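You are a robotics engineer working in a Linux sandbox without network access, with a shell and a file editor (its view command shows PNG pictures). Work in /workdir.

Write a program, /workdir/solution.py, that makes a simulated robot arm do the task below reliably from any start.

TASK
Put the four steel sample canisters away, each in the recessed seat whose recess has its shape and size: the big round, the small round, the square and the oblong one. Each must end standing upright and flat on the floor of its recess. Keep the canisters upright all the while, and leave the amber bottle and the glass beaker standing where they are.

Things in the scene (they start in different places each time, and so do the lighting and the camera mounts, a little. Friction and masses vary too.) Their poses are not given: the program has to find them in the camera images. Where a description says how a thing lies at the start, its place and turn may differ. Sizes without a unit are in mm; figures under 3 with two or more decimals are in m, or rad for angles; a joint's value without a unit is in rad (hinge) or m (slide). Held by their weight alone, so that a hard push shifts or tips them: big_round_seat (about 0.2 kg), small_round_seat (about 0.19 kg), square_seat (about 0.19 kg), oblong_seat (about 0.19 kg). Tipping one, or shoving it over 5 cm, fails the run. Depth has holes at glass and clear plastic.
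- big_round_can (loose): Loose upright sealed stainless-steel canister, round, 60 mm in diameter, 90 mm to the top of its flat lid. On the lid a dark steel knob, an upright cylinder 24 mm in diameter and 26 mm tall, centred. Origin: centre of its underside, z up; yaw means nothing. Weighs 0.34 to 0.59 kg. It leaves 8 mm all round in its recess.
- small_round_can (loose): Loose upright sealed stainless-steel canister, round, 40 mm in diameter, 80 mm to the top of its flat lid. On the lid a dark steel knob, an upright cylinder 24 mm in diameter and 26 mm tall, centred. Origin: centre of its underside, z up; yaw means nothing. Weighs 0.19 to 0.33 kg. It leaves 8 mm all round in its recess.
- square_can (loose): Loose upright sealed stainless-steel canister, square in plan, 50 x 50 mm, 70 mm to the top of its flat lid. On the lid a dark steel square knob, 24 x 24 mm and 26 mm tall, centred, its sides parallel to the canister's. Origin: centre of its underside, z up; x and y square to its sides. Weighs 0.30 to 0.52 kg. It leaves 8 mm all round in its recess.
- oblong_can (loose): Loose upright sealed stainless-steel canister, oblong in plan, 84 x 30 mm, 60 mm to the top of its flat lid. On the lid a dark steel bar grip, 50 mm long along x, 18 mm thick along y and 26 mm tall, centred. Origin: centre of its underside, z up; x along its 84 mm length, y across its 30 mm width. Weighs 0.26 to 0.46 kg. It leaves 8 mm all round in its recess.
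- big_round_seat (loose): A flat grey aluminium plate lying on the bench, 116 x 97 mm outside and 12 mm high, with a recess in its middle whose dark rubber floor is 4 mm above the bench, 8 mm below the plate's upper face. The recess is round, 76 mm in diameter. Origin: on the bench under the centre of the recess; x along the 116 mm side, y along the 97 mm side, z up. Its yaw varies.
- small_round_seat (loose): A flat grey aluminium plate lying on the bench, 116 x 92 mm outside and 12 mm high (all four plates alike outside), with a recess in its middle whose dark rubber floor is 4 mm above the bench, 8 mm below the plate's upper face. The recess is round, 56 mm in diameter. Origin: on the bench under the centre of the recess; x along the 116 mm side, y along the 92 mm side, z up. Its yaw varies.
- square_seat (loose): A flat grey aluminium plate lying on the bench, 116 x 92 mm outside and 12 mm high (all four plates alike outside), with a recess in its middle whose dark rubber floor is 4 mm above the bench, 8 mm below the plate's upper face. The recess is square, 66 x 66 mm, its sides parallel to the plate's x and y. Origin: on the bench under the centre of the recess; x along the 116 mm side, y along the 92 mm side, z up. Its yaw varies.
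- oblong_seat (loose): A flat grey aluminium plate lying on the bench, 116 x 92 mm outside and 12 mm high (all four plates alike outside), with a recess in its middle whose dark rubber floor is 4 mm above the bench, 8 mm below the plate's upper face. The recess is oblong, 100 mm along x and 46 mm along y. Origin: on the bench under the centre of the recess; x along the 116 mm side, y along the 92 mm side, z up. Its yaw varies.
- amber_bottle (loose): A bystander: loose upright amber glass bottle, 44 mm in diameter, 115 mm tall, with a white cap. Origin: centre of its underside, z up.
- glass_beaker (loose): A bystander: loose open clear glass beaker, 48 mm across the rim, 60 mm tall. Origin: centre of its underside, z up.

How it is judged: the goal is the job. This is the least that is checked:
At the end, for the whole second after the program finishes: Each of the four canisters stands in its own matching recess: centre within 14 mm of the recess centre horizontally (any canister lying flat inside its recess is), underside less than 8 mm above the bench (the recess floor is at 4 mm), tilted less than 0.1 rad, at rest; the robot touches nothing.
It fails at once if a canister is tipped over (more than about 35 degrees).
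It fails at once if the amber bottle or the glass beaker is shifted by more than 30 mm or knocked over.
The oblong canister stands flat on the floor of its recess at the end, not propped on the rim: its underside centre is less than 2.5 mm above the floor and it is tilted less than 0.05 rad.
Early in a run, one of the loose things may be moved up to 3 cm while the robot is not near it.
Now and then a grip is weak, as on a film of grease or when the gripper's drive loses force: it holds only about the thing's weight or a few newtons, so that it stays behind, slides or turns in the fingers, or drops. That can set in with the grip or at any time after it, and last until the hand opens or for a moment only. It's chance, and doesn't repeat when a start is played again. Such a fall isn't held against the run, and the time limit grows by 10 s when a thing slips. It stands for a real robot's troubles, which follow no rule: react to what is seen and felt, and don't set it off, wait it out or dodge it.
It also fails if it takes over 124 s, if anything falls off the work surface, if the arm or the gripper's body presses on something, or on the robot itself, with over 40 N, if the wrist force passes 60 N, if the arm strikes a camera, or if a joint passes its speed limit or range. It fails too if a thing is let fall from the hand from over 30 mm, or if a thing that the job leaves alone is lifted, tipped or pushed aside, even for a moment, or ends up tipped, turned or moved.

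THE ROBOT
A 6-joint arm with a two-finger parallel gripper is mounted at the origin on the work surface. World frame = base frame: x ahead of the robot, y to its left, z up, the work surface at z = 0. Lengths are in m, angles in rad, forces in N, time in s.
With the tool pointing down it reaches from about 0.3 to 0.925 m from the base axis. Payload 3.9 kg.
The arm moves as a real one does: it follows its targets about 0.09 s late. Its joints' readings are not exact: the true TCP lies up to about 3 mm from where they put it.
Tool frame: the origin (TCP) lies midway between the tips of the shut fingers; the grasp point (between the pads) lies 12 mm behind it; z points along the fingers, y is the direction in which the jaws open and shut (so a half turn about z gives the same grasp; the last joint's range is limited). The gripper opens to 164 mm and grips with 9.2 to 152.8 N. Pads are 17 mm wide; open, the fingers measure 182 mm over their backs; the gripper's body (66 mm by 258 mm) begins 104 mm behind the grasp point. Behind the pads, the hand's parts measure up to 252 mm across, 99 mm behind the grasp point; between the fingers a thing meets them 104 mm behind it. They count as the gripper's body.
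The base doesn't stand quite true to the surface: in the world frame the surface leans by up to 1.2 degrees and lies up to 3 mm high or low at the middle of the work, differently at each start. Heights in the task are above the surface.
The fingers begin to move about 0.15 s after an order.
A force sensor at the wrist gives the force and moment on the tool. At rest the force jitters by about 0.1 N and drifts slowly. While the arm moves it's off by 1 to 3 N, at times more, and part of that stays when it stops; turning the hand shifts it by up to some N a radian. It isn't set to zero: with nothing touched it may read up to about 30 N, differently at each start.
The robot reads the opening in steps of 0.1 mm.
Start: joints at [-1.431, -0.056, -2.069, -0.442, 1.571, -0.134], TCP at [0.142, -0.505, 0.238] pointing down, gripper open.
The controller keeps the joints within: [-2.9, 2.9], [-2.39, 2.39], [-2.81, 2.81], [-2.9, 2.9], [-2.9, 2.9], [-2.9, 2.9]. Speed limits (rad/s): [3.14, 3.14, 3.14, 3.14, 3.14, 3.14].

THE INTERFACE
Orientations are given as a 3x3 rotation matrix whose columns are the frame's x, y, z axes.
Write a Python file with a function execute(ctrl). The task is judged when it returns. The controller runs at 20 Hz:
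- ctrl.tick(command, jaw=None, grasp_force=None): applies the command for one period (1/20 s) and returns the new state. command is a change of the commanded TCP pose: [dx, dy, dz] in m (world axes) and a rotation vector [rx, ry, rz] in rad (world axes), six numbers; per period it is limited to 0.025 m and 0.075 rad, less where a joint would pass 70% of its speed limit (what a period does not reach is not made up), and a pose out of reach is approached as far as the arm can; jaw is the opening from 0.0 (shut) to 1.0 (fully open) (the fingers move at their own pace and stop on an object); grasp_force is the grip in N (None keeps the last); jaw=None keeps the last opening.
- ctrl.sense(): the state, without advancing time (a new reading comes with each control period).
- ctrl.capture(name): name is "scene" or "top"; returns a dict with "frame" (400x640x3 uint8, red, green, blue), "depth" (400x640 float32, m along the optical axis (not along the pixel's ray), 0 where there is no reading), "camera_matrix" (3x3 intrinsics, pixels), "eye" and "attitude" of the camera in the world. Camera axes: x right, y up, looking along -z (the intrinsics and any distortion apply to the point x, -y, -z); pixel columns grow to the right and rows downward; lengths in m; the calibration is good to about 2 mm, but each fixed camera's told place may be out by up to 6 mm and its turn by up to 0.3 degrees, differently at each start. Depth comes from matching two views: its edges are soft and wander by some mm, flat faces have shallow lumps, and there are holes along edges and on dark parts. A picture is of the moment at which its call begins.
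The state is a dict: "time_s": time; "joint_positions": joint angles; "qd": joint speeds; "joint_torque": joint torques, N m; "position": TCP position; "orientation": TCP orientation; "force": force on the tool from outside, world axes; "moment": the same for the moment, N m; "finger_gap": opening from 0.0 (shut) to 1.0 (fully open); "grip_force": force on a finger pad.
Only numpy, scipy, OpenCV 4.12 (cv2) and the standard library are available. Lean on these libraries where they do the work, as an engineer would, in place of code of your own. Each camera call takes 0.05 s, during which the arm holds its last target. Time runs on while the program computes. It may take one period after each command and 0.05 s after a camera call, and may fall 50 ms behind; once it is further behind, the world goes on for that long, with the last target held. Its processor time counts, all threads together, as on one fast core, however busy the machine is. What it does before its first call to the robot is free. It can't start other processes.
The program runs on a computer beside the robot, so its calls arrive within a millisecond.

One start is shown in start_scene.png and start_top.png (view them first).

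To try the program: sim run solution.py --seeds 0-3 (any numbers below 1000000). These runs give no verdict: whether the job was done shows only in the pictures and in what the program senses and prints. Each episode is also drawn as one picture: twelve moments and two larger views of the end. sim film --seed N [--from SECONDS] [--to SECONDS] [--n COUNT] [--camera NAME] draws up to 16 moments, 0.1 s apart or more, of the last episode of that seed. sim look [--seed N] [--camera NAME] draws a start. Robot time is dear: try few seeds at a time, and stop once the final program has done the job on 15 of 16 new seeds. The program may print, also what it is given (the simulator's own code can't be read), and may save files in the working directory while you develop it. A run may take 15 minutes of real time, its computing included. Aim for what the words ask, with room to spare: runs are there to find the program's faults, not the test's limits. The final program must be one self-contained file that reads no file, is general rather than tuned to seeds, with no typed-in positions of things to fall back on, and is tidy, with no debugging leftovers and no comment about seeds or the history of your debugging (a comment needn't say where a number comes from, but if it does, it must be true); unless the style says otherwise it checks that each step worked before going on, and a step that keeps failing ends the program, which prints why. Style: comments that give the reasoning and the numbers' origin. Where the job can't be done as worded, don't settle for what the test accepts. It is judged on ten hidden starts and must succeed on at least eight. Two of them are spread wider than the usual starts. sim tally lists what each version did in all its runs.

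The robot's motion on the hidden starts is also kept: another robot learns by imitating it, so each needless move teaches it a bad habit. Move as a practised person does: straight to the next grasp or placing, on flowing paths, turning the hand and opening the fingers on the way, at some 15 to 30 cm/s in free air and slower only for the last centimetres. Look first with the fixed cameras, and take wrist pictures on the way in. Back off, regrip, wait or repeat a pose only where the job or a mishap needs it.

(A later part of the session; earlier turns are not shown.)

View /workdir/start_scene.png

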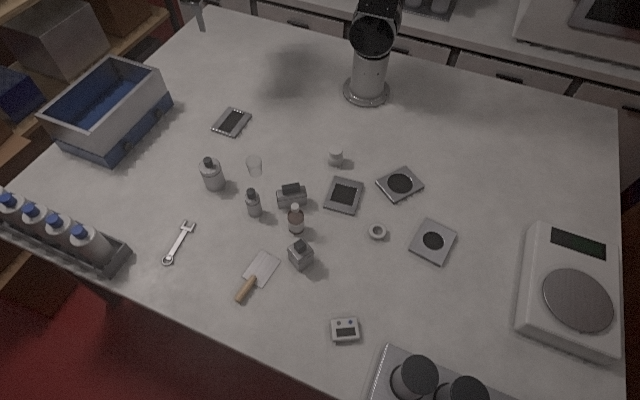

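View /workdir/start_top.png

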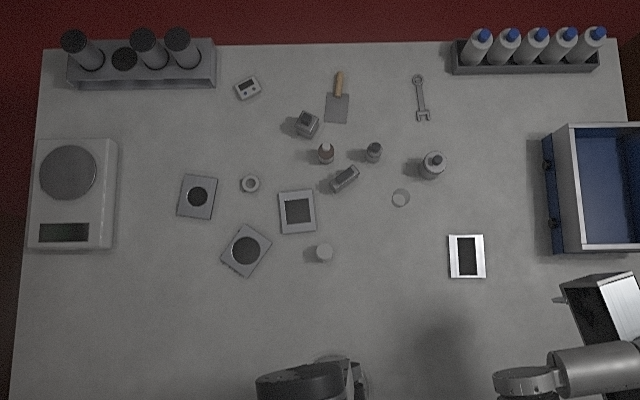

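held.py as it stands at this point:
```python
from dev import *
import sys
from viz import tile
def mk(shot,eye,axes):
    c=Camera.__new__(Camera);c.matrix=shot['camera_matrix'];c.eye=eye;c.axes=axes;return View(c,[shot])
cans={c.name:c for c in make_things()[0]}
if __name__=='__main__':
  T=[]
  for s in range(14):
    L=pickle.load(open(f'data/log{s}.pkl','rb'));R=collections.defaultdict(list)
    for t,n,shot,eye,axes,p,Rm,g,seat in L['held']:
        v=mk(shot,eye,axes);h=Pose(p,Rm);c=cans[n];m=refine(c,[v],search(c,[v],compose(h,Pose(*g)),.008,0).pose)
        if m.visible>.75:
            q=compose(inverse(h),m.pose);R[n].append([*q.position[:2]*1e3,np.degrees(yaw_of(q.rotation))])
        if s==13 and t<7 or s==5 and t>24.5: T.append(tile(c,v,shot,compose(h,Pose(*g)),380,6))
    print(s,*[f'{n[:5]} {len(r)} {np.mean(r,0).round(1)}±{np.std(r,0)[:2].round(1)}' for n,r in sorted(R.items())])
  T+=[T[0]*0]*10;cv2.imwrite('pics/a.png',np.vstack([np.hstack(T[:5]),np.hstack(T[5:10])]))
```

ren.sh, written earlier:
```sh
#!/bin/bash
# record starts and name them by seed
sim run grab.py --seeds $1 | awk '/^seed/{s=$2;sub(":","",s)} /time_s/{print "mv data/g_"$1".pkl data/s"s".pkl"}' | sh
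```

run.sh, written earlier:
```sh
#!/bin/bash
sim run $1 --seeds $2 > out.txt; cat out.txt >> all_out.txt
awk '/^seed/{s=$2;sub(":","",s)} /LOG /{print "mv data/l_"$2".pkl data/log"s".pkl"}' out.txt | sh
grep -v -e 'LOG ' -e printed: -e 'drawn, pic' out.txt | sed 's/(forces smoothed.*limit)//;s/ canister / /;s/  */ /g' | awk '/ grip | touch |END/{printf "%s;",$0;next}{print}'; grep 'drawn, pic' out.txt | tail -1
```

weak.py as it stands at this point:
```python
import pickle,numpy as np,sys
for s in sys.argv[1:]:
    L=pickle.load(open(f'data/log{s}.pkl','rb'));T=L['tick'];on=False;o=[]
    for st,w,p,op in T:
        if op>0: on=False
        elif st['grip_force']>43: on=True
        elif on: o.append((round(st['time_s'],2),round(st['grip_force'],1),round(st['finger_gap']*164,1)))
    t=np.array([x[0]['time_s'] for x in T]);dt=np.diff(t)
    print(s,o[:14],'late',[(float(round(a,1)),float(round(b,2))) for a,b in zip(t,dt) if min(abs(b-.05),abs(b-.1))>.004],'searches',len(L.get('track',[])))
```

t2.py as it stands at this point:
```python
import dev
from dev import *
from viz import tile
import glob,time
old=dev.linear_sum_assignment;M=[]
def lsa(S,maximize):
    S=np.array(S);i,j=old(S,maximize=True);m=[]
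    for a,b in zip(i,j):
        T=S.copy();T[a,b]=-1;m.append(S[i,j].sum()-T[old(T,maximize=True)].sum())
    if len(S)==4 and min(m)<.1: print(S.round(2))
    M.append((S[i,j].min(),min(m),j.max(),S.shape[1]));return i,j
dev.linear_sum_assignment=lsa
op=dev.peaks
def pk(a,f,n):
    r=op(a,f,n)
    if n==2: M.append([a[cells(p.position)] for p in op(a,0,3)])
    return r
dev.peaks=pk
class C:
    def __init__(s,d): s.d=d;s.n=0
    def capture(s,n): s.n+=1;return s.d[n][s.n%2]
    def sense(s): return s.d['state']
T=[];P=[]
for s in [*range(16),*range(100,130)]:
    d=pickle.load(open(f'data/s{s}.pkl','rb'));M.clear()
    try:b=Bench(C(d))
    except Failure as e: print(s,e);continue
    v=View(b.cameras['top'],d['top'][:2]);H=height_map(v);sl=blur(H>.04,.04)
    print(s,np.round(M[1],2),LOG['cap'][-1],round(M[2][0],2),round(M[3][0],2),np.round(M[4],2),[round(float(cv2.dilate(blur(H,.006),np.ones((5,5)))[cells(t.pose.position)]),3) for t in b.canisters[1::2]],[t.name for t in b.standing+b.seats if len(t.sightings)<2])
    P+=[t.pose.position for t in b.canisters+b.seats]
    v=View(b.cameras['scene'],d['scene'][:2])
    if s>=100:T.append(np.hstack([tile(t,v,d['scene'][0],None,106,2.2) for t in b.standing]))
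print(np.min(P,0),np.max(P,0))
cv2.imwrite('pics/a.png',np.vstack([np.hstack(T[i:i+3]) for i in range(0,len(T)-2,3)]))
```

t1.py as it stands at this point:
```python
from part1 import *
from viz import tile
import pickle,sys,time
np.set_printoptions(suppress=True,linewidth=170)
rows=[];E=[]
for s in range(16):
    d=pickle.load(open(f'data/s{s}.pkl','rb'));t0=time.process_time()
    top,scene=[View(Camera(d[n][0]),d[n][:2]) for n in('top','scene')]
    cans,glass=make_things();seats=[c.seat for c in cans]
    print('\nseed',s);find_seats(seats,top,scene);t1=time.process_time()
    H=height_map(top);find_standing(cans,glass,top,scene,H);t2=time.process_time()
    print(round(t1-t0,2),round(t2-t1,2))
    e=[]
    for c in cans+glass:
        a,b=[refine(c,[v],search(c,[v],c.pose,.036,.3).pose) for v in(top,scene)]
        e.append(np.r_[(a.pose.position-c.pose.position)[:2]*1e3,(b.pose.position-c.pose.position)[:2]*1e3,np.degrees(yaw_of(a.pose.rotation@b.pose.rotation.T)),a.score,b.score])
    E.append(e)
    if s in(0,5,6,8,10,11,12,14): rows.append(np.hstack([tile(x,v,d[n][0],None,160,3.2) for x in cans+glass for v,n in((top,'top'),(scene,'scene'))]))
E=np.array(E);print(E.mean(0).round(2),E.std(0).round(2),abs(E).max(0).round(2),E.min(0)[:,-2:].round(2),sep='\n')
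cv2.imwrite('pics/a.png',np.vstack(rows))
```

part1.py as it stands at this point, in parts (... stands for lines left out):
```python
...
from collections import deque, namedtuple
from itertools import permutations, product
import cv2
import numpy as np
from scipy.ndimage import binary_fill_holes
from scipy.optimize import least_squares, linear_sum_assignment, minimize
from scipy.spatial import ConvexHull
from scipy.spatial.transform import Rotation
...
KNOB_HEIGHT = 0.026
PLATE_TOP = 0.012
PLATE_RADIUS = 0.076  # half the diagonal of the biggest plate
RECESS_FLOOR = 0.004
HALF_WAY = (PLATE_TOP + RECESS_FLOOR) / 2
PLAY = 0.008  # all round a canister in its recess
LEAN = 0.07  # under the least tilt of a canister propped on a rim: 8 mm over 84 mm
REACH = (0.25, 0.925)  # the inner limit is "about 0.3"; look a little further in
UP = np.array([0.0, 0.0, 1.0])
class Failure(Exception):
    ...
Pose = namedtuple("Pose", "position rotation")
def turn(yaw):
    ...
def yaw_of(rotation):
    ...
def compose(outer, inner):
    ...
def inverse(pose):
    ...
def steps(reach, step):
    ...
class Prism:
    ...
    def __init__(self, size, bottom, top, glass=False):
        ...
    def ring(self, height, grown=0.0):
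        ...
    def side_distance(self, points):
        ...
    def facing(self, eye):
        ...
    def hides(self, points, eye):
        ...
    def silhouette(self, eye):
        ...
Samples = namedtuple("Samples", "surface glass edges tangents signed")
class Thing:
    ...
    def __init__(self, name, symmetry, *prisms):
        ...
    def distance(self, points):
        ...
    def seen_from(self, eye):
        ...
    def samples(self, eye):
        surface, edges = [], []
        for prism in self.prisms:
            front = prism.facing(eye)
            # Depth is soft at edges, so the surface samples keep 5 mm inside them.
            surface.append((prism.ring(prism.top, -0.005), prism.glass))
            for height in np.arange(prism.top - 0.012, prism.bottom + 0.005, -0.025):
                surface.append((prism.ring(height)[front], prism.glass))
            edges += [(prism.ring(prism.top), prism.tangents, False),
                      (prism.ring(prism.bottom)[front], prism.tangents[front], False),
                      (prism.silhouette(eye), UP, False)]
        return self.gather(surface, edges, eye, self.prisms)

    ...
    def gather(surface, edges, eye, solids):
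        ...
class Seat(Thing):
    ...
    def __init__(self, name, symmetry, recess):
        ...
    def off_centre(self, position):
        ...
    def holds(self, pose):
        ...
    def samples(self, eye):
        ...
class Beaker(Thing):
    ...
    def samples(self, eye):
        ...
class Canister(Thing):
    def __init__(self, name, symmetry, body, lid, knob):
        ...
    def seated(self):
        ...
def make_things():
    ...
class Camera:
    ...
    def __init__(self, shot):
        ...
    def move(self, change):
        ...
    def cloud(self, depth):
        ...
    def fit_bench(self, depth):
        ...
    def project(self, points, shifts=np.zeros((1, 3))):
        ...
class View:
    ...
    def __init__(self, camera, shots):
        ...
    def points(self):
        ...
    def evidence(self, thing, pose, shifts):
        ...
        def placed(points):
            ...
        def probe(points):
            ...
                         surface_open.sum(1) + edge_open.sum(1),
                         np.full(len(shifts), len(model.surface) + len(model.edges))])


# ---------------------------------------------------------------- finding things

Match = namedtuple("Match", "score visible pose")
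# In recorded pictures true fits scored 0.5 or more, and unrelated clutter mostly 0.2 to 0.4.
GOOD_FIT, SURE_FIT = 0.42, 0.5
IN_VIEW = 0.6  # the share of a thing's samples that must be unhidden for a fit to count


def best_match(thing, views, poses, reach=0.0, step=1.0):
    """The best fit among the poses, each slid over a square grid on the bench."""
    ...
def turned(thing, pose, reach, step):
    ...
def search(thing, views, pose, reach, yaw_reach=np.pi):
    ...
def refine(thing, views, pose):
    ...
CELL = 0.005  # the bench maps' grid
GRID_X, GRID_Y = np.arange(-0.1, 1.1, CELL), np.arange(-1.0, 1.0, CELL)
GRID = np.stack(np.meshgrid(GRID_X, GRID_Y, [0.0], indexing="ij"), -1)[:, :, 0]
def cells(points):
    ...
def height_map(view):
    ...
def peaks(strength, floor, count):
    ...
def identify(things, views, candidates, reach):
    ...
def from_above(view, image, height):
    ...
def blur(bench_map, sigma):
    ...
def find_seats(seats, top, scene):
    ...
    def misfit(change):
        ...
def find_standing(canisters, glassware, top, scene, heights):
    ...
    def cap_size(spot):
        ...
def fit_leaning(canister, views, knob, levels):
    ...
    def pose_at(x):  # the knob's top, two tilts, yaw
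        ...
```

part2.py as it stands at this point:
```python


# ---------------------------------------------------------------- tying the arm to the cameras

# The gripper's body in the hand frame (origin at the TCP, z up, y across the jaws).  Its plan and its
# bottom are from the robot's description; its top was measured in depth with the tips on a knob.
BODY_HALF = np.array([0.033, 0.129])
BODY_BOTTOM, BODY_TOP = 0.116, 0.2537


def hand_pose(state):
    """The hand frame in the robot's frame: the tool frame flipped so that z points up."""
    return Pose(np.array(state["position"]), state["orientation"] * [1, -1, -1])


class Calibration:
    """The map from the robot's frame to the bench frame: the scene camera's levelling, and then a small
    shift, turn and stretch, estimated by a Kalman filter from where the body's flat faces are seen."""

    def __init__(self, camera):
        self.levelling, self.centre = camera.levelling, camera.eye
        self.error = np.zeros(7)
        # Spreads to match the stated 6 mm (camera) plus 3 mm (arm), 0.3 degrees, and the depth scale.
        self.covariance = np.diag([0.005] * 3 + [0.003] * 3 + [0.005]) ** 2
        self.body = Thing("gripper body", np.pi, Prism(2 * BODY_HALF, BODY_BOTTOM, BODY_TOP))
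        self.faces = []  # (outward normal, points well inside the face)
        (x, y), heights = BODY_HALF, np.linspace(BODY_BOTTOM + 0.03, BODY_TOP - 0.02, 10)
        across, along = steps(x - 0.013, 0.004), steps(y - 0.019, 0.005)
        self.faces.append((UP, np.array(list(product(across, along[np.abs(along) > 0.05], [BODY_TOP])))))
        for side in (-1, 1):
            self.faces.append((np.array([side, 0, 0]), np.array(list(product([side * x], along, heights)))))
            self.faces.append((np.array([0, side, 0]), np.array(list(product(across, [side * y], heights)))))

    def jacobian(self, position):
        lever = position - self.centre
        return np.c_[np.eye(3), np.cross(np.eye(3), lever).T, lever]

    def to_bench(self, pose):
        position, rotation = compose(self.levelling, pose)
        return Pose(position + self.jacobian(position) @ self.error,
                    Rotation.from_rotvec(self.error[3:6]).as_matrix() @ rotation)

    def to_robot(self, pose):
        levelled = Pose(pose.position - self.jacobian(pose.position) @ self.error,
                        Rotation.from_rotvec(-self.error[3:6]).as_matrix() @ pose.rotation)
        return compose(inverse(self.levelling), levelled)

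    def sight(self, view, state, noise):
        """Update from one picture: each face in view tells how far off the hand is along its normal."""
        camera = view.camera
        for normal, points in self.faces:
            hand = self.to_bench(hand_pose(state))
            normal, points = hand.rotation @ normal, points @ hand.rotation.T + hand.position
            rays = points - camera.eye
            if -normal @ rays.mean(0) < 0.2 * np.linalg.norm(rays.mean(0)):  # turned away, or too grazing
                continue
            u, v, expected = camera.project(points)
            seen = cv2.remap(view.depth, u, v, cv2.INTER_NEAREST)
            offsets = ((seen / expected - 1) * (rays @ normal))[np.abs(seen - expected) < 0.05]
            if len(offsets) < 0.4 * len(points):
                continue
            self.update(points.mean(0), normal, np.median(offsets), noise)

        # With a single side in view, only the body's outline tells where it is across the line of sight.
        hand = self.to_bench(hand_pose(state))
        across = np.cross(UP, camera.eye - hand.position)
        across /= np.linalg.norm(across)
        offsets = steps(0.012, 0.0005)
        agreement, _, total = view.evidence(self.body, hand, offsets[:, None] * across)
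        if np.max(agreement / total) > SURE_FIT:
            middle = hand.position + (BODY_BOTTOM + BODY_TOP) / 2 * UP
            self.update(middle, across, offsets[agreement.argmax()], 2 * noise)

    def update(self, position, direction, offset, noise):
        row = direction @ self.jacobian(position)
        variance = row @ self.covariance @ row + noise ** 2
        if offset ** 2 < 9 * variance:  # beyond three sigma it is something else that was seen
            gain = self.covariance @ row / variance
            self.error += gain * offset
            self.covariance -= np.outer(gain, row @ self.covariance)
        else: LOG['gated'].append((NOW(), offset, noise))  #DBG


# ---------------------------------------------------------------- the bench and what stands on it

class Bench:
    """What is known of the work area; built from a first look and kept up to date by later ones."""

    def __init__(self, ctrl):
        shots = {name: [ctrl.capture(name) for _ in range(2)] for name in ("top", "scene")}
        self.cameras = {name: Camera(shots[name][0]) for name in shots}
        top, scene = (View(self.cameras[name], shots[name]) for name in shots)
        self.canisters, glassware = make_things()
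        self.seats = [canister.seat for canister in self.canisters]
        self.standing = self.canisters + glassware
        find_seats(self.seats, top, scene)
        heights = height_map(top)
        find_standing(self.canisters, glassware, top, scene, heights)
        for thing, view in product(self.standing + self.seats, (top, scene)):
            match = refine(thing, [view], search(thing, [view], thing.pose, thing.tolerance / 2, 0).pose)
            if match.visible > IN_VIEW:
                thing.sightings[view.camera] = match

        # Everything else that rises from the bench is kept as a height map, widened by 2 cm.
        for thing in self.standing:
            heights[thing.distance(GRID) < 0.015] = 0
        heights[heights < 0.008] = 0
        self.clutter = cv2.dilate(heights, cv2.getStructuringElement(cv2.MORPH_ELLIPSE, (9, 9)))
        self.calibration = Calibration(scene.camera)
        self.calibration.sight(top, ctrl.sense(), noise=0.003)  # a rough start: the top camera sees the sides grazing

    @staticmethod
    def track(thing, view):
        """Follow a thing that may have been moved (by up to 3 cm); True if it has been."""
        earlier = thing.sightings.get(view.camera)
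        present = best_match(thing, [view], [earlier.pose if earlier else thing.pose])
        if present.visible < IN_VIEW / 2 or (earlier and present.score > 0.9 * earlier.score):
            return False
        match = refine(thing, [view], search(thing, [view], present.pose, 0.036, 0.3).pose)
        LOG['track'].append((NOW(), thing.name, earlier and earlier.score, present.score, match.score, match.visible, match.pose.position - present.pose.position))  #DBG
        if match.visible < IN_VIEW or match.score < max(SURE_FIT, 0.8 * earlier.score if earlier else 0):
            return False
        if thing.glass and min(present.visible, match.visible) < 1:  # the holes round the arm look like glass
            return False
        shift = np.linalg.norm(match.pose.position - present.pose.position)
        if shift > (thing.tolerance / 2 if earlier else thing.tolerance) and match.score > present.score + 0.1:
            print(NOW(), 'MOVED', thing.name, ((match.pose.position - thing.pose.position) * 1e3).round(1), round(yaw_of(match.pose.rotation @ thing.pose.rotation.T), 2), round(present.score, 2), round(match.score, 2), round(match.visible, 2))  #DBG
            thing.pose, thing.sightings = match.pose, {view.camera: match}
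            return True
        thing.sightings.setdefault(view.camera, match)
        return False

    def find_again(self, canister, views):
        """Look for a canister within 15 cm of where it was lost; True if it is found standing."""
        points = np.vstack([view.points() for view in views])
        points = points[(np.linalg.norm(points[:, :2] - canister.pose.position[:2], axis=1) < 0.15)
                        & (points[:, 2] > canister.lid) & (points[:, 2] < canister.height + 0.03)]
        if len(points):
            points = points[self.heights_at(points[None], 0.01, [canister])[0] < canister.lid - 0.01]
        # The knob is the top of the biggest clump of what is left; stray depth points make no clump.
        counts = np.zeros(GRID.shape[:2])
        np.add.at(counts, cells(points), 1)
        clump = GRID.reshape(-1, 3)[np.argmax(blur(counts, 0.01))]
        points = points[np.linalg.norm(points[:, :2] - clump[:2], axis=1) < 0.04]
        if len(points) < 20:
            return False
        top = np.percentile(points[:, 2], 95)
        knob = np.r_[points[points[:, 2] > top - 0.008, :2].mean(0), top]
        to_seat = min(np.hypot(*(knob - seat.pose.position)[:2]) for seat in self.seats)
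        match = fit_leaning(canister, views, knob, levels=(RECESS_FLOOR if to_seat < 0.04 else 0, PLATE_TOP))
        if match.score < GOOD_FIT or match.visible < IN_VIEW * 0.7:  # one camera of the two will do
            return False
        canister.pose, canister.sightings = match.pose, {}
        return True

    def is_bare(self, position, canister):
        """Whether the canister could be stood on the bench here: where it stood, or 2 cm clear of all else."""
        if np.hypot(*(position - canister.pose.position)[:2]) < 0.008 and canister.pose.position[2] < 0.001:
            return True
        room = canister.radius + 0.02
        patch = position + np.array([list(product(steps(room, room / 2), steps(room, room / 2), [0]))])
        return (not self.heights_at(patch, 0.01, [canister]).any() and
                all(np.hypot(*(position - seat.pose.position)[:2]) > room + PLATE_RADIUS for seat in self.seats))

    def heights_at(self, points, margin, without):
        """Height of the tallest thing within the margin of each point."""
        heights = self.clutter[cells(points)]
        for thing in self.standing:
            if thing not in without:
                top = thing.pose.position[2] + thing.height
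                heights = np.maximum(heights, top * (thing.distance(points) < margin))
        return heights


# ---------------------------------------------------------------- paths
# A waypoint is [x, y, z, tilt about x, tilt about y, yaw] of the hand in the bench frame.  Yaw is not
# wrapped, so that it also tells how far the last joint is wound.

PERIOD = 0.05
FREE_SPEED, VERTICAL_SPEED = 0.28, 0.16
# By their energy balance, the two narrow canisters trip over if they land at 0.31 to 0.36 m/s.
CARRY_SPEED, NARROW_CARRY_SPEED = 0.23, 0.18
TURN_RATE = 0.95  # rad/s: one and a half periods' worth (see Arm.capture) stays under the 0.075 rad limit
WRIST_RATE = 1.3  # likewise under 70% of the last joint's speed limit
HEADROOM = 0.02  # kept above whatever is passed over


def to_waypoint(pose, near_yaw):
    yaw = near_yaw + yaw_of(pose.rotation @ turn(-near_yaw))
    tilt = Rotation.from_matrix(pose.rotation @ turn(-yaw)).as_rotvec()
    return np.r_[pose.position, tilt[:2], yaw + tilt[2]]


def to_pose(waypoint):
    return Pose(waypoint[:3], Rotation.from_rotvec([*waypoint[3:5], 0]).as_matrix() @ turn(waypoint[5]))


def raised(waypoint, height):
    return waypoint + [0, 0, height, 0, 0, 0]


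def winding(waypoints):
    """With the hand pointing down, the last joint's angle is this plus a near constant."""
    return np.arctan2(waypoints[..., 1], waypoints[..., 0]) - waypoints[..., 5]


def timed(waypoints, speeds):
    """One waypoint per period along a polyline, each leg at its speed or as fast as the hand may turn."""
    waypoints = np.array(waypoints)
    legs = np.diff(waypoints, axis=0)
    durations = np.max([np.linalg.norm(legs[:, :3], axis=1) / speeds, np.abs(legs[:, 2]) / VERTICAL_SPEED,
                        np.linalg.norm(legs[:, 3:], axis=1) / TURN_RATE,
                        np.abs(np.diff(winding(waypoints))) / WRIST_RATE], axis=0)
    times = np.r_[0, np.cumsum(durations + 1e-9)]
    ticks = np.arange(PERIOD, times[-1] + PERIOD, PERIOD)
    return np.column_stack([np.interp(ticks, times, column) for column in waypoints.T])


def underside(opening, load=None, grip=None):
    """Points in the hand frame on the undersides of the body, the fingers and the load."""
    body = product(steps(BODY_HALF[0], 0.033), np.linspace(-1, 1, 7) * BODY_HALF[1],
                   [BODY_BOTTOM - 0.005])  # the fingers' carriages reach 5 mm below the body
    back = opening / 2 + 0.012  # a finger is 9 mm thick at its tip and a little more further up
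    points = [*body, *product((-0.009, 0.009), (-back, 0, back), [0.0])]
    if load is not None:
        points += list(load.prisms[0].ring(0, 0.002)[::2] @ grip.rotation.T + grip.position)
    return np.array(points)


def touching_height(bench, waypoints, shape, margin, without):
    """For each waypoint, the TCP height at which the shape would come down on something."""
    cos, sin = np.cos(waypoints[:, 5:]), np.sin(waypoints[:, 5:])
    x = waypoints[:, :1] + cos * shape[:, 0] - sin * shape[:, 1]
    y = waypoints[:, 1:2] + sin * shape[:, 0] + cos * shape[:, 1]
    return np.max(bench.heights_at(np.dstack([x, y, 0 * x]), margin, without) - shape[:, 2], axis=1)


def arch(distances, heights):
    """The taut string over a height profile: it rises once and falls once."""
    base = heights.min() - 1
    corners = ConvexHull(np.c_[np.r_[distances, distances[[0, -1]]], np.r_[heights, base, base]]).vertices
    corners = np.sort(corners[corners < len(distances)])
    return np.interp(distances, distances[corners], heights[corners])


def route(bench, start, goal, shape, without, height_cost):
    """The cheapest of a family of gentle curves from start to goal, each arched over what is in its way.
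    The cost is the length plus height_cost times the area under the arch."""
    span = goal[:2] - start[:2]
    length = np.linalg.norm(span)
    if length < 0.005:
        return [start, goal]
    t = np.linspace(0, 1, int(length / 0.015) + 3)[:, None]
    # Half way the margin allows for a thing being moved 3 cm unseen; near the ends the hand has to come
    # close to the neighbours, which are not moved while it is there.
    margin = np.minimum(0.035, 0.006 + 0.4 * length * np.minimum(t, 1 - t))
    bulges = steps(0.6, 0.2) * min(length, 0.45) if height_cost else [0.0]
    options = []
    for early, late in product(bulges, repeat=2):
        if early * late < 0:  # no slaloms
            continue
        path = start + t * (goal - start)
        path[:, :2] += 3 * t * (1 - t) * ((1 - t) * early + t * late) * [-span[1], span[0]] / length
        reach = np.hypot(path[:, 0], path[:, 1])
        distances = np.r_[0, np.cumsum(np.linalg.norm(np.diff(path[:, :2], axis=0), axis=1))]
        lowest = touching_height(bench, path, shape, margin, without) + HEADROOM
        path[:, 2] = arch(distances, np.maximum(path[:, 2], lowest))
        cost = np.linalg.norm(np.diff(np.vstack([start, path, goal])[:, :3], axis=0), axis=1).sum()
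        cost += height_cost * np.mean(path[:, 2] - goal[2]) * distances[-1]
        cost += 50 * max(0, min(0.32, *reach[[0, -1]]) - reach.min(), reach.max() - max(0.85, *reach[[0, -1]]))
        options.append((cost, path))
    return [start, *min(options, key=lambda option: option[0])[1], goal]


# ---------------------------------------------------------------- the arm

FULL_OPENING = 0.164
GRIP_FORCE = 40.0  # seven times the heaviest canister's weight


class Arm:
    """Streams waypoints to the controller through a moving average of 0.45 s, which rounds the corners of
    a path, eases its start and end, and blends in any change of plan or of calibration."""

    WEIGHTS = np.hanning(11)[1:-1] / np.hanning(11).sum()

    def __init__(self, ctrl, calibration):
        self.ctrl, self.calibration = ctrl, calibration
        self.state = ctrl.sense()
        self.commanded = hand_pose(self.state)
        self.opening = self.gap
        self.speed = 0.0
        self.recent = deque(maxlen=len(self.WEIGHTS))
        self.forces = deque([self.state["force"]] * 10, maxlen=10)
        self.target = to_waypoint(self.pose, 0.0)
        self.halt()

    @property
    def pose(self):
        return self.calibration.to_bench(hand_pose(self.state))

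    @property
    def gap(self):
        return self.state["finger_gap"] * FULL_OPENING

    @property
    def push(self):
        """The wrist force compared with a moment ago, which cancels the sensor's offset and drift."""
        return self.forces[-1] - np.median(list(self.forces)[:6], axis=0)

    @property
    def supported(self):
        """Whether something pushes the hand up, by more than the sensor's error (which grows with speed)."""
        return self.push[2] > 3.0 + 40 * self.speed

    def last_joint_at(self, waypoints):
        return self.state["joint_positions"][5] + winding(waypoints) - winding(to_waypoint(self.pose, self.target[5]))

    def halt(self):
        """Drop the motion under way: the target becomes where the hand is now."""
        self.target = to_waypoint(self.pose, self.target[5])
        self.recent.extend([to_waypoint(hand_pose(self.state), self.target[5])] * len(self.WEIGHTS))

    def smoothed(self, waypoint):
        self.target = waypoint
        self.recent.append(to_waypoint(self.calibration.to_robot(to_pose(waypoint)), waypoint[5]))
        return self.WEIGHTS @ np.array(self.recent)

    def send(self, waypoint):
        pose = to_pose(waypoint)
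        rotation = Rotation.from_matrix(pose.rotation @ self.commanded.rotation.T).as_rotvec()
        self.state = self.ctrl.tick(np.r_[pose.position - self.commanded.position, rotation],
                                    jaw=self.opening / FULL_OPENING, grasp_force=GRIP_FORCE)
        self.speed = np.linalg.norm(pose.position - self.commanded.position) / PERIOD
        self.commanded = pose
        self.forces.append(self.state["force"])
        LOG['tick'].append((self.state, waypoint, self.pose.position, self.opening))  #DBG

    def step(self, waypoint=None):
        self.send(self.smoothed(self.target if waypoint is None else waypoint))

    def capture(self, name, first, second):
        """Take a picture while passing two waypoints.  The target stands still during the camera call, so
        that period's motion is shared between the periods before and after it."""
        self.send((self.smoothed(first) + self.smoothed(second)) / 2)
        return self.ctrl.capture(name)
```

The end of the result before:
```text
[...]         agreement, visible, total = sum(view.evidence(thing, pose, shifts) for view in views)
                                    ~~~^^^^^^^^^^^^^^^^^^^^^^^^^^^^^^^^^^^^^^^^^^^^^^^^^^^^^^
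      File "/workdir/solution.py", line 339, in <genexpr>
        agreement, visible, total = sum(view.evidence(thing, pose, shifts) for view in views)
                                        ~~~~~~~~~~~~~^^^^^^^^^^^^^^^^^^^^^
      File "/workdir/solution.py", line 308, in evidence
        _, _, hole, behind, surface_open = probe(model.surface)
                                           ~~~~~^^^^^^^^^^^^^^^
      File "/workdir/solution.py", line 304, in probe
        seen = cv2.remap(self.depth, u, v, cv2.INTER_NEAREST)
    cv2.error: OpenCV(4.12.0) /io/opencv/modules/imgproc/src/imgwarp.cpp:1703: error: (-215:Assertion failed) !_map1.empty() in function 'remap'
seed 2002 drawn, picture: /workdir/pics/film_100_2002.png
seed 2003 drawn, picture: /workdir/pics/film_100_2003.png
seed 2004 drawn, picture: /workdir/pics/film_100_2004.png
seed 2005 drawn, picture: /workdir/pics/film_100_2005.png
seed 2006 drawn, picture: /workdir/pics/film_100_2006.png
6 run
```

```bash
cd /workdir; sed -i 's/(climb >= 0) \&/(climb > 0.0005) \&/' part1.py; grep -n 'climb >' part1.py; . ./mk.sh; mk x; ./ren.sh 2007; sed -i 's/\*range(100,130)\]/*range(100,130),2007]/' t2.py; OPENBLAS_NUM_THREADS=1 python3 t2.py | sed 's/\[0.[0-9]*, 0.[0-9]*\]//'
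cat > t4.py <<'E'
from held import *
R=collections.defaultdict(list)
for s in (0,3,4,6,9,10,11,12,8,13):
    L=pickle.load(open(f'data/log{s}.pkl','rb'))
    for t,n,shot,eye,axes,p,Rm,g,seat in L['held']:
        v=mk(shot,eye,axes);h=Pose(p,Rm);c=cans[n];e=compose(h,Pose(*g))
        ms=[best_match(c,[v],[Pose(e.position-d*UP,e.rotation)],.006,.0015) for d in np.arange(0,.026,.003)];k=np.argmax([m.score for m in ms])
        if ms[k].visible>.75: R[n].append([*compose(inverse(h),ms[0].pose).position[:2]*1e3,ms[0].score,ms[k].score-ms[0].score,k*3])
for n,r in R.items(): print(n,len(r),np.mean(r,0).round(2),np.std(r,0).round(2),np.min(r,0)[2].round(2),np.sort(np.array(r)[:,3])[-3:].round(2))
E=[]
for s in (5,8,14,15,*range(104,110)):
    L=pickle.load(open(f'data/log{s}.pkl','rb'));vs=[mk(*x[1:4]) for x in L['rest'][-2:]];P=L['rest'][-1][4]
    for i,c in enumerate(cans.values()):
        e=Pose(*P[i][0]);cl=[v for v in vs if best_match(c,[v],[e]).visible>.8]
        if cl: m=refine(c,cl,search(c,cl,e,.012,.2).pose);E.append([np.hypot(*(m.pose.position-P[i][1][0])[:2])*1e3,m.score])
print(np.mean(E,0),np.min(E,0),np.max(E,0))
E
python3 t4.py
```

View /workdir/pics/a.png

```text
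111:        return np.any((climb > 0.0005) & (self.side_distance(crossings) < -0.0005), axis=0)
0 [0.49 0.46 0.06] [0, 61] 0.7 0.57 [0.48 0.29 3.   5.  ]  []
1 [0.54 0.43 0.07] [0, 50] 0.66 0.64 [0.51 0.28 3.   5.  ]  []
[[0.53 0.25 0.27 0.22 0.15 0.22]
 [0.41 0.56 0.42 0.32 0.17 0.32]
 [0.38 0.35 0.49 0.31 0.19 0.31]
 [0.3  0.3  0.31 0.53 0.2  0.53]]
2 [0.49 0.36 0.07] [0, 34] 0.65 0.55 [0.49 0.   5.   6.  ]  []
3 [0.5  0.46 0.06] [0, 48] 0.67 0.58 [0.5  0.27 3.   5.  ]  []
4 [0.49 0.48 0.06] [0, 45] 0.67 0.57 [0.5  0.29 3.   5.  ]  []
5 [0.49 0.46 0.07] [0, 52] 0.67 0.54 [0.51 0.29 3.   5.  ]  []
6 [0.49 0.43 0.07] [0, 42] 0.68 0.57 [0.5  0.31 3.   5.  ]  []
7 [0.48 0.45 0.07] [0, 59] 0.66 0.58 [0.48 0.27 3.   5.  ]  []
8 [0.47 0.45 0.07] [0, 49] 0.68 0.55 [0.46 0.26 3.   5.  ]  []
9 [0.48 0.45 0.08] [0, 46] 0.69 0.58 [0.47 0.24 3.   5.  ]  []
10 [0.47 0.46 0.12] [0, 55] 0.66 0.55 [0.46 0.26 3.   5.  ]  []
11 [0.55 0.44 0.07] [0, 44] 0.66 0.6 [0.49 0.27 3.   5.  ]  []
12 [0.51 0.46 0.07] [0, 46] 0.7 0.59 [0.51 0.33 3.   5.  ]  []
13 [0.5  0.43 0.07] [0, 47] 0.71 0.6 [0.47 0.26 3.   5.  ]  []
14 [0.48 0.46 0.06] [0, 49] 0.68 0.59 [0.49 0.27 3.   5.  ]  []
15 [0.52 0.45 0.06] [0, 60] 0.69 0.61 [0.47 0.28 3.   5.  ]  []
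100 [0.48 0.47 0.06] [0, 56] 0.69 0.58 [0.5 0.3 3.  5. ]  []
101 [0.5  0.46 0.06] [0, 57] 0.7 0.59 [0.47 0.31 3.   5.  ]  []
102 [0.5  0.48 0.07] [0, 45] 0.7 0.6 [0.5 0.3 3.  5. ]  []
103 [0.48 0.35 0.08] [0, 49] 0.67 0.55 [0.5  0.28 3.   5.  ]  []
104 [0.49 0.45 0.07] [0, 53] 0.68 0.6 [0.47 0.25 3.   5.  ]  []
105 [0.47 0.43 0.08] [0, 60] 0.68 0.61 [0.48 0.27 3.   5.  ]  []
106 [0.45 0.45 0.07] [0, 43] 0.67 0.6 [0.45 0.27 3.   5.  ]  []
107 [0.49 0.47 0.07] [0, 36] 0.64 0.58 [0.49 0.29 3.   5.  ]  []
108 [0.48 0.44 0.08] [0, 55] 0.73 0.64 [0.45 0.24 3.   5.  ]  []
109 [0.52 0.47 0.07] [0, 55] 0.73 0.65 [0.49 0.28 3.   5.  ]  []
110 [0.48 0.36 0.08] [0, 66] 0.69 0.59 [0.48 0.25 3.   5.  ]  []
111 [0.46 0.32 0.08] [0, 51] 0.68 0.62 [0.5  0.27 3.   5.  ]  []
112 [0.46 0.46 0.07] [0, 55] 0.7 0.61 [0.5  0.31 3.   5.  ]  []
113 [0.5  0.48 0.06] [0, 68] 0.68 0.56 [0.52 0.29 3.   5.  ]  []
114 [0.5  0.45 0.07] [0, 48] 0.69 0.57 [0.47 0.3  3.   5.  ]  []
115 [0.5  0.45 0.06] [0, 58] 0.69 0.59 [0.5  0.32 3.   5.  ]  []
116 [0.56 0.44 0.06] [0, 49] 0.66 0.59 [0.48 0.3  3.   5.  ]  []
117 [0.48 0.46 0.07] [0, 51] 0.68 0.57 [0.48 0.25 3.   5.  ]  []
118 [0.48 0.45 0.11] [0, 66] 0.66 0.61 [0.5  0.31 3.   5.  ]  []
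119 [0.49 0.37 0.07] [0, 53] 0.7 0.63 [0.5  0.28 3.   5.  ]  []
120 [0.49 0.47 0.07] [0, 57] 0.7 0.63 [0.47 0.28 3.   5.  ]  []
121 [0.46 0.42 0.06] [0, 48] 0.64 0.63 [0.49 0.24 3.   5.  ]  []
122 [0.47 0.45 0.07] [0, 49] 0.65 0.62 [0.49 0.32 3.   5.  ]  []
123 [0.55 0.48 0.09] [0, 45] 0.65 0.6 [0.49 0.27 3.   5.  ]  []
124 [0.45 0.42 0.07] [0, 46] 0.7 0.58 [0.5  0.26 3.   5.  ]  []
125 [0.53 0.48 0.07] [0, 43] 0.68 0.53 [0.44 0.19 3.   5.  ]  []
126 [0.51 0.47 0.07] [0, 47] 0.69 0.61 [0.49 0.31 3.   5.  ]  []
127 [0.56 0.48 0.06] [0, 49] 0.68 0.53 [0.45 0.21 3.   5.  ]  []
128 [0.55 0.41 0.07] [0, 41] 0.68 0.56 [0.49 0.27 3.   5.  ]  []
129 [0.49 0.43 0.06] [0, 38] 0.68 0.59 [0.5 0.3 3.  5. ]  []
2007 [0.48 0.47 0.08] [0, 69] 0.71 0.63 [0.51 0.3  3.   5.  ]  []
[ 0.263      -0.51995927  0.        ] [0.7175     0.50557814 0.        ]
big round canister 41 [ 0.11 -0.14  0.56  0.    1.1 ] [2.47 1.22 0.03 0.01 1.72] 0.51 [0.02 0.02 0.02]
square canister 36 [0.15 0.01 0.53 0.   0.5 ] [1.54 1.8  0.04 0.01 1.12] 0.48 [0.01 0.02 0.03]
small round canister 37 [-1.16 -0.07  0.54  0.01  1.14] [2.13 1.63 0.05 0.02 2.35] 0.43 [0.02 0.02 0.11]
oblong canister 39 [ 0.44 -0.03  0.51  0.    1.  ] [2.05 1.57 0.03 0.01 1.84] 0.45 [0.02 0.03 0.04]
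[2.61195078 0.57384562] [0.366784   0.51693782] [5.42739107 0.72504483]
```

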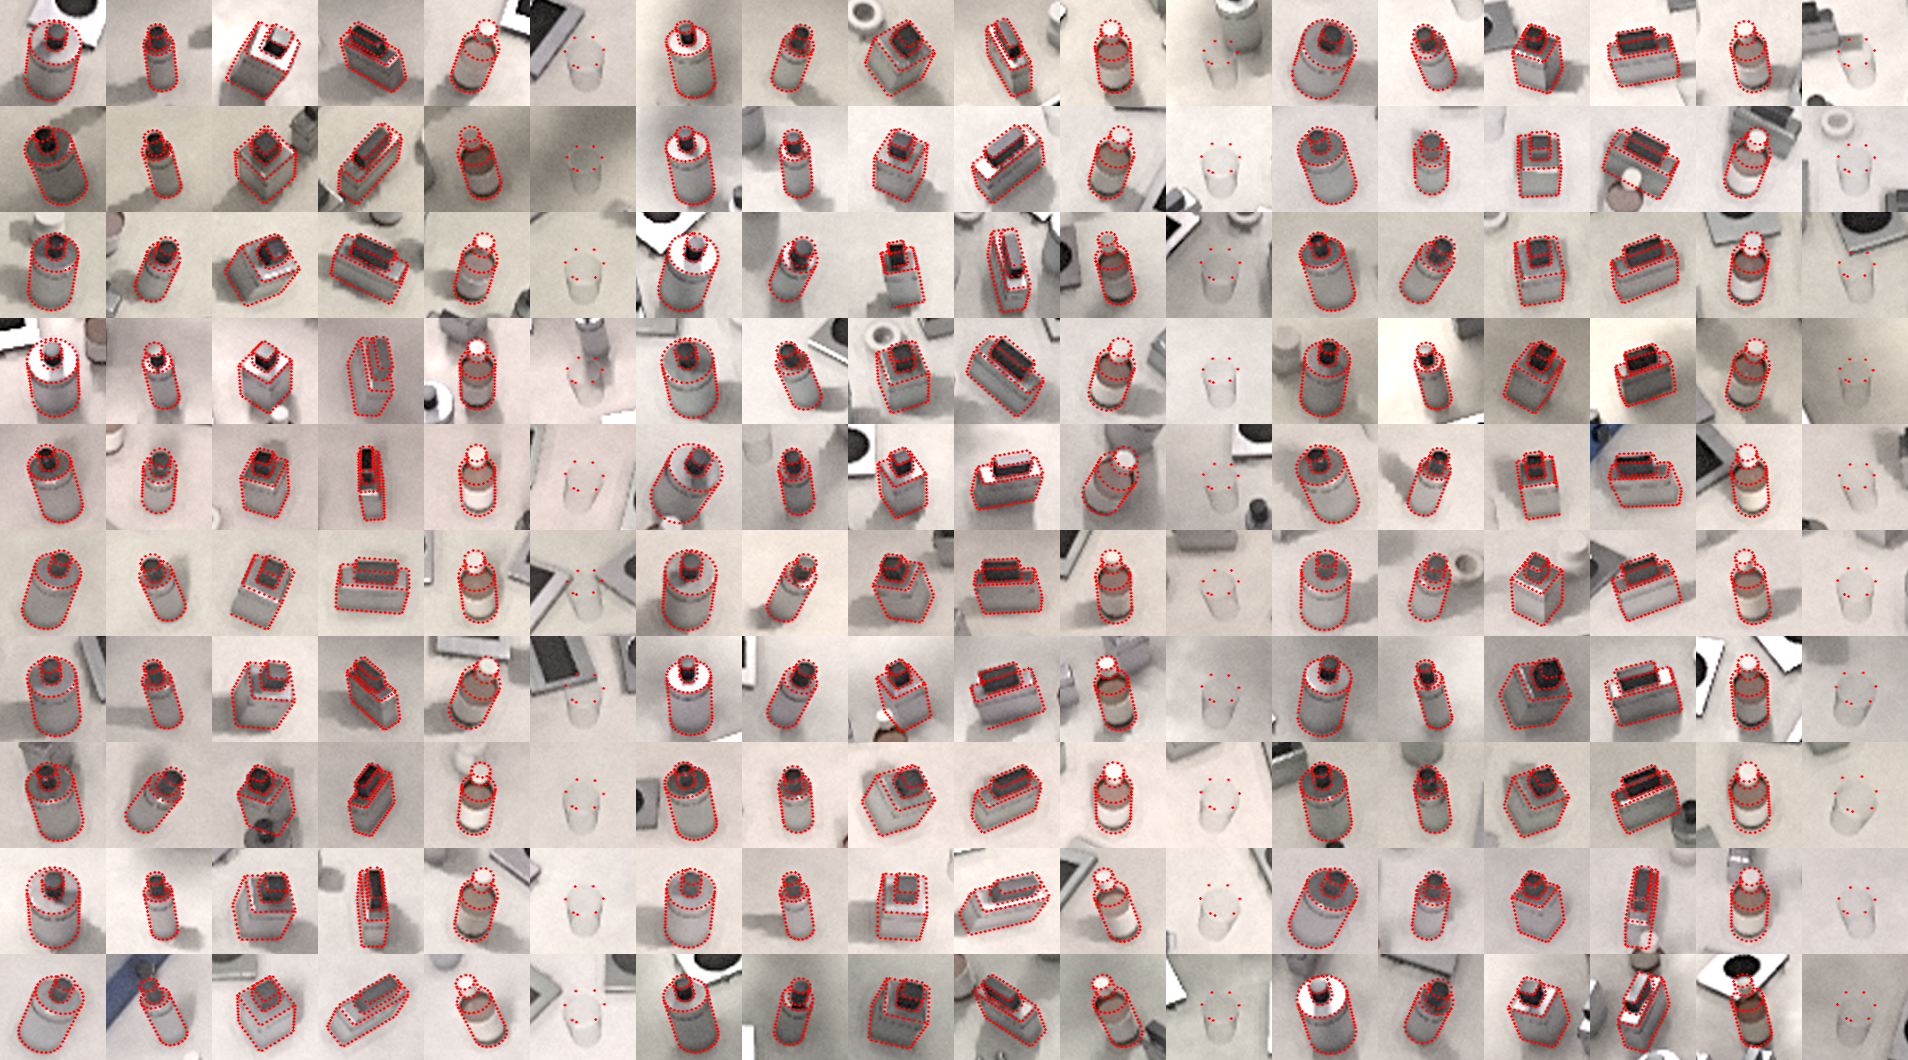

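```bash
cd /workdir; sed -i 's/^GOOD_FIT, SURE_FIT = .*/GOOD_FIT, SURE_FIT = 0.38, 0.45/; s/true fits scored 0.5 or more, and unrelated clutter mostly 0.2 to 0.4./true fits nearly all scored over 0.45, and unrelated clutter mostly 0.15 to 0.35./' part1.py; . ./mk.sh; mk x
cat > t5.py <<'E'
import dev,io,contextlib
from dev import *
dev.NOW=lambda:0
class C:
    def __init__(s,d): s.d=d;s.n=0
    def capture(s,n): s.n+=1;return s.d[n][s.n%2]
    def sense(s): return s.d['state']
rng=np.random.default_rng(0);R=collections.defaultdict(list);F=[]
for s in [*range(16),*range(100,130),2007]:
    d=pickle.load(open(f'data/s{s}.pkl','rb'));b=Bench(C(d));v=View(b.cameras['scene'],d['scene'][-1:]);vt=View(b.cameras['top'],d['top'][-1:])
    for t in b.standing+b.seats:
        p0,s0=t.pose,t.sightings;a=rng.uniform(0,7);sh=rng.uniform(.012,.03)*np.array([np.cos(a),np.sin(a),0]);mv=lambda p:Pose(p.position+sh,p.rotation)
        t.pose=mv(p0);t.sightings={k:m._replace(pose=mv(m.pose)) for k,m in s0.items()}
        with contextlib.redirect_stdout(io.StringIO()): ok=b.track(t,v)
        R[t.name].append([ok,np.linalg.norm(t.pose.position-p0.position)*1e3*ok,abs(np.degrees(yaw_of(t.pose.rotation@p0.rotation.T))),s0[v.camera].score,best_match(t,[v,vt],[p0]).score])
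        if t in b.canisters and s<12:
            with contextlib.redirect_stdout(io.StringIO()): ok=b.find_again(t,[v])
            F.append([ok,np.hypot(*(t.pose.position-p0.position)[:2])*1e3,t.pose.position[2]*1e3,np.arccos(min(1,t.pose.rotation[2,2]))])
        t.pose,t.sightings=p0,s0
for n,r in R.items(): print(n,np.mean(r,0).round(2),np.max(r,0)[1:3].round(1),np.min(r,0)[3:].round(2))
print(np.mean(F,0).round(2),np.max(F,0).round(2))
E
OPENBLAS_NUM_THREADS=1 python3 t5.py
```

```text
big round canister [1.   2.11 0.   0.6  0.52] [4.6 0. ] [0.53 0.44]
small round canister [1.   2.34 0.   0.61 0.54] [7. 0.] [0.5  0.47]
square canister [1.   2.26 3.78 0.6  0.51] [ 6.1 14.3] [0.51 0.45]
oblong canister [1.   2.65 2.04 0.61 0.52] [7.  6.6] [0.55 0.44]
amber bottle [0.45 1.4  0.   0.64 0.61] [6.4 0. ] [0.59 0.56]
glass beaker [0.89 6.01 0.   0.78 0.69] [18.1  0. ] [0.73 0.65]
big round seat [1.   1.37 0.   0.78 0.76] [4.8 0. ] [0.67 0.71]
small round seat [1.   1.2  0.   0.79 0.77] [3.8 0. ] [0.59 0.7 ]
square seat [1.   1.11 1.13 0.77 0.75] [2.2 3.7] [0.64 0.69]
oblong seat [1.   1.09 0.99 0.76 0.75] [2.4 2.9] [0.6  0.67]
[0.98 2.26 0.   0.  ] [1.   6.94 0.   0.  ]
```

```bash
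cd /workdir; python3 - <<'E'
s=open('part1.py').read()
s=s.replace("""            # Depth is soft at edges, so the surface samples keep 5 mm inside them.
            surface.append((prism.ring(prism.top, -0.005), prism.glass))""","""            # Depth is soft and wanders at edges, so the top is sampled sparsely and 5 mm inside its edge.
            surface.append((prism.ring(prism.top, -0.005)[::4], prism.glass))""")
s=s.replace("GOOD_FIT, SURE_FIT = 0.38, 0.45","GOOD_FIT, SURE_FIT = 0.4, 0.48").replace("nearly all scored over 0.45, and unrelated clutter mostly 0.15 to 0.35","nearly all scored 0.5 or more, and unrelated clutter mostly under 0.4")
open('part1.py','w').write(s)
s=open('part2.py').read()
s=s.replace("min(present.visible, match.visible) < 1: ","min(present.visible, match.visible) < 0.92: ")
open('part2.py','w').write(s)
E
. ./mk.sh; mk x; OPENBLAS_NUM_THREADS=1 python3 t5.py; python3 t4.py;  OPENBLAS_NUM_THREADS=1 python3 t2.py | grep -v '^ *\[' | awk -F'[][]' '{print $6}' | sort -k2 -n | head -4
```

```text
big round canister [1.   2.07 0.   0.62 0.53] [4.5 0. ] [0.57 0.47]
small round canister [1.   2.15 0.   0.63 0.56] [7.1 0. ] [0.54 0.49]
square canister [1.   2.05 3.85 0.62 0.53] [ 5.9 11.7] [0.53 0.47]
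oblong canister [1.   2.41 1.94 0.64 0.55] [6.2 7.7] [0.55 0.47]
amber bottle [0.91 2.58 0.   0.63 0.6 ] [11.1  0. ] [0.57 0.54]
glass beaker [0.94 6.46 0.   0.78 0.69] [18.1  0. ] [0.73 0.65]
big round seat [1.   1.37 0.   0.78 0.76] [4.8 0. ] [0.67 0.71]
small round seat [1.   1.2  0.   0.79 0.77] [3.8 0. ] [0.59 0.7 ]
square seat [1.   1.11 1.13 0.77 0.75] [2.2 3.7] [0.64 0.69]
oblong seat [1.   1.09 0.99 0.76 0.75] [2.4 2.9] [0.6  0.67]
[0.98 2.16 0.   0.  ] [1.   6.19 0.   0.  ]
big round canister 41 [ 0.05 -0.22  0.57  0.    1.1 ] [2.17 1.13 0.03 0.01 2.71] 0.51 [0.01 0.03 0.03]
square canister 36 [0.1  0.07 0.55 0.   0.5 ] [1.31 1.82 0.04 0.   1.12] 0.47 [0.   0.01 0.02]
small round canister 38 [-1.28 -0.36  0.56  0.    0.95] [2.01 1.32 0.05 0.01 2.49] 0.44 [0.   0.01 0.08]
oblong canister 39 [ 0.32 -0.23  0.53  0.    0.85] [1.63 1.46 0.03 0.01 1.79] 0.47 [0.   0.01 0.03]
[2.60001576 0.60388092] [0.366784   0.55674259] [5.16961112 0.71596448]
0.51 0.   5.   6.  
0.44 0.19 3.   5.  
0.47 0.21 3.   5.  
0.49 0.21 3.   5.
```

```bash
cd /workdir; python3 - <<'E'
s=open('part2.py').read()
a="""                thing.sightings[view.camera] = match
"""
assert s.count(a)==1
s=s.replace(a,a+"""        # The scene camera is nearer and sees the canisters' sides, so its own fit counts for more.
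        for canister in self.canisters:
            match = canister.sightings.get(scene.camera)
            if match and match.visible > 0.85:
                canister.pose = Pose((canister.pose.position + match.pose.position) / 2, match.pose.rotation)
""")
open('part2.py','w').write(s)
E
. ./mk.sh; mk "drop rim none leanx"; ./run.sh dev.py 2007; ./run.sh dev.py 107-108; ./run.sh exp.py 12
```

```text
seed 2007: ran (27.79 s, 0.39 s of it while the program computed)
 peaks : {'wrist_N': 9.82, 'joint_speed': 0.42}
 2.99 grip small round 23.2 39.9 [-0.3 -0. 1.1]; 3.49 MOVED big round [ 25.3 -11.5 0. ] 0.0 0.13 0.63 1.0
 7.24 touch 3.9 [-0. 0. 5.] -1.9 ; 11.44 grip oblong 17.8 39.7 [-0.1 0.2 0.3]; 14.19 touch 4.6 [-0. 0. 5.] 0.4 ; 17.54 grip square 23.8 39.8 [0.3 0.3 1.4]; 19.74 touch 4.6 [-2. 0. 7.] 0.2 ; 22.44 grip big round 23.2 40.0 [ 0.4 0.4 -0.5]; 25.24 touch 4.6 [-3. -1. 9.] 1.0 ; END big round [-0.6 -1.8 4.6] 0.65 1 -0.0; END small round [-0.4 -1.7 3.9] 0.66 2 -0.0; END square [2.3 0.2 4.6] 0.64 1 -3.4; END oblong [ 1.8 -1.7 4.6] 0.68 1 2.0; All four canisters are seated.
1 run
seed 2007 drawn, picture: /workdir/pics/film_102_2007.png
seed 107: ran (30.2 s, 0.6 s of it while the program computed)
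 peaks : {'wrist_N': 18.02, 'joint_speed': 0.25}
 3.05 grip square 24.4 38.1 [0.5 0.1 0.4]; 3.8 MOVED big round seat [ 0. -22.5 0. ] 0.0 0.31 0.8 1.0
 6.35 touch 7.4 [-9. 1. 19.] 0.3 ; 9.15 grip oblong 17.8 39.9 [ 0.4 0.1 -0.2]; 13.35 touch 4.3 [-6. 1. 13.] 0.5 ; 17.1 grip small round 23.2 40.0 [-0.3 -0. 0.4]; 20.6 touch 4.9 [-3. -2. 11.] -1.2 ; 23.0 grip big round 23.2 40.0 [0.1 0.1 0. ]; 27.65 touch 4.4 [-2. 3. 11.] 0.3 ; END big round [ 0.1 -2.7 4.4] 0.61 1 0.0; END small round [-0.6 -0.5 4.9] 0.59 2 -0.0; END square [ 0.3 -1.2 7.4] 0.56 2 0.0; END oblong [-0.2 -2.9 4.3] 0.62 2 -0.0; All four canisters are seated.
seed 108: ran (25.39 s, 0.69 s of it while the program computed)
 peaks : {'wrist_N': 11.31, 'joint_speed': 0.31}
 3.54 grip big round 23.2 40.0 [-0.5 -0.3 0.8]; 4.04 MOVED small round [-23.2 -9.2 0. ] 0.0 0.14 0.64 1.0
 5.69 touch 4.9 [-0. 2. 6.] -0.8 ; 8.49 grip oblong 17.8 40.0 [ 0.1 -0.1 0.2]; 11.04 touch 4.1 [-8. 1. 12.] 0.7 ; 13.54 grip square 24.4 38.2 [-0.8 -0.1 0.7]; 16.54 touch 4.3 [-4. 1. 9.] -0.1 ; 19.04 grip small round 23.2 40.0 [ 0.1 -0.1 0.6]; 22.79 touch 4.2 [-2. -1. 6.] 0.7 ; END big round [-1.8 -0.7 4.9] 0.56 2 0.0; END small round [-2.3 -1.6 4.2] 0.62 1 0.0; END square [2.7 0. 4.3] 0.64 1 -3.7; END oblong [-1.7 -3.7 4.1] 0.64 2 0.0; All four canisters are seated.
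2 run
seed 108 drawn, picture: /workdir/pics/film_104_108.png
seed 12: ran (41.98 s, 0.92 s of it while the program computed)
 peaks : {'wrist_N': 14.43, 'joint_speed': 0.44}
 2.91 grip small round 23.2 39.9 [-0.1 0.3 0.1]; INJ rim
 2.96 MOVED small round seat [20.5 -3.5 0. ] 0.0 0.28 0.82 1.0
 8.66 touch 6.1 [-1. -0. 5.] 0.2 ; 12.16 grip square 23.9 39.4 [0.1 0.1 0.4]; INJ none
 14.36 touch 5.1 [-3. -1. 4.] -0.1 ; 18.11 grip big round 23.2 40.0 [-0.1 -0.4 0.5]; INJ drop
 big round canister: slipped out of the fingers
 at 19.41
 fit [ 0.466 -0.195 0.114] 0.53 [ 0.4627 -0.2009 0. ] 0.58 [ 0.462 -0.199 0.112 0.005 -0.002 0.013] 0.51
 22.12 grip big round 23.2 40.0 [-0.3 0.8 0.2]; 24.52 touch 4.9 [-3. 2. 10.] 0.2 ; 27.12 grip oblong 17.8 39.8 [-0.1 0.4 0.4]; INJ leanx
 oblong canister: injected lean
 at 32.22
 fit [0.51 0.505 0.097] 0.57 [0.5057 0.5082 0.012 ] 0.63 [ 0.507 0.507 0.092 0.046 -0.004 0.316] 0.81
 35.3 grip oblong 17.9 38.9 [-0. -0.5 0.5]; 36.3 touch 12.5 [ 3. -0. 5.] -0.0 ; held 0.5759266153971354 0.9493670886075949 [-0.00044895 -0.00142636 0.01217569]
 oblong canister: came down on the rim
 at 36.35
 pitch 0.6047520759778146 0.6095471633108038 [ 0. -0.12 0. ]
 regrip [ 0.0008 -0.0008 -0.066 ] 0.7934272895425053 0.8428571428571429 [-0.0015 0.001 0. ]
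 38.58 touch 9.4 [ 1. -1. 8.] 0.8 ; held 0.5954781595865886 0.9493670886075949 [-0.00175378 -0.00097653 0.00914055]
 oblong canister: it had slid in the fingers, so its seating needs a look
 at 38.88
 fit [0.5 0.506 0.091] 0.6 [0.4998 0.5082 0.004 ] 0.63 [0.504 0.508 0.088 0.006 0.123 0.377] 0.92
 END big round [0.4 0.6 4.9] 0.55 2 -0.0; END small round [ 0.6 -1.8 6.1] 0.6 2 0.0; END square [-0.3 -0.4 5.1] 0.62 2 3.7; END oblong [ 1.9 -0.6 4. ] 0.65 1 1.7; All four canisters are seated.
1 run
seed 12 drawn, picture: /workdir/pics/film_105_12.png
```

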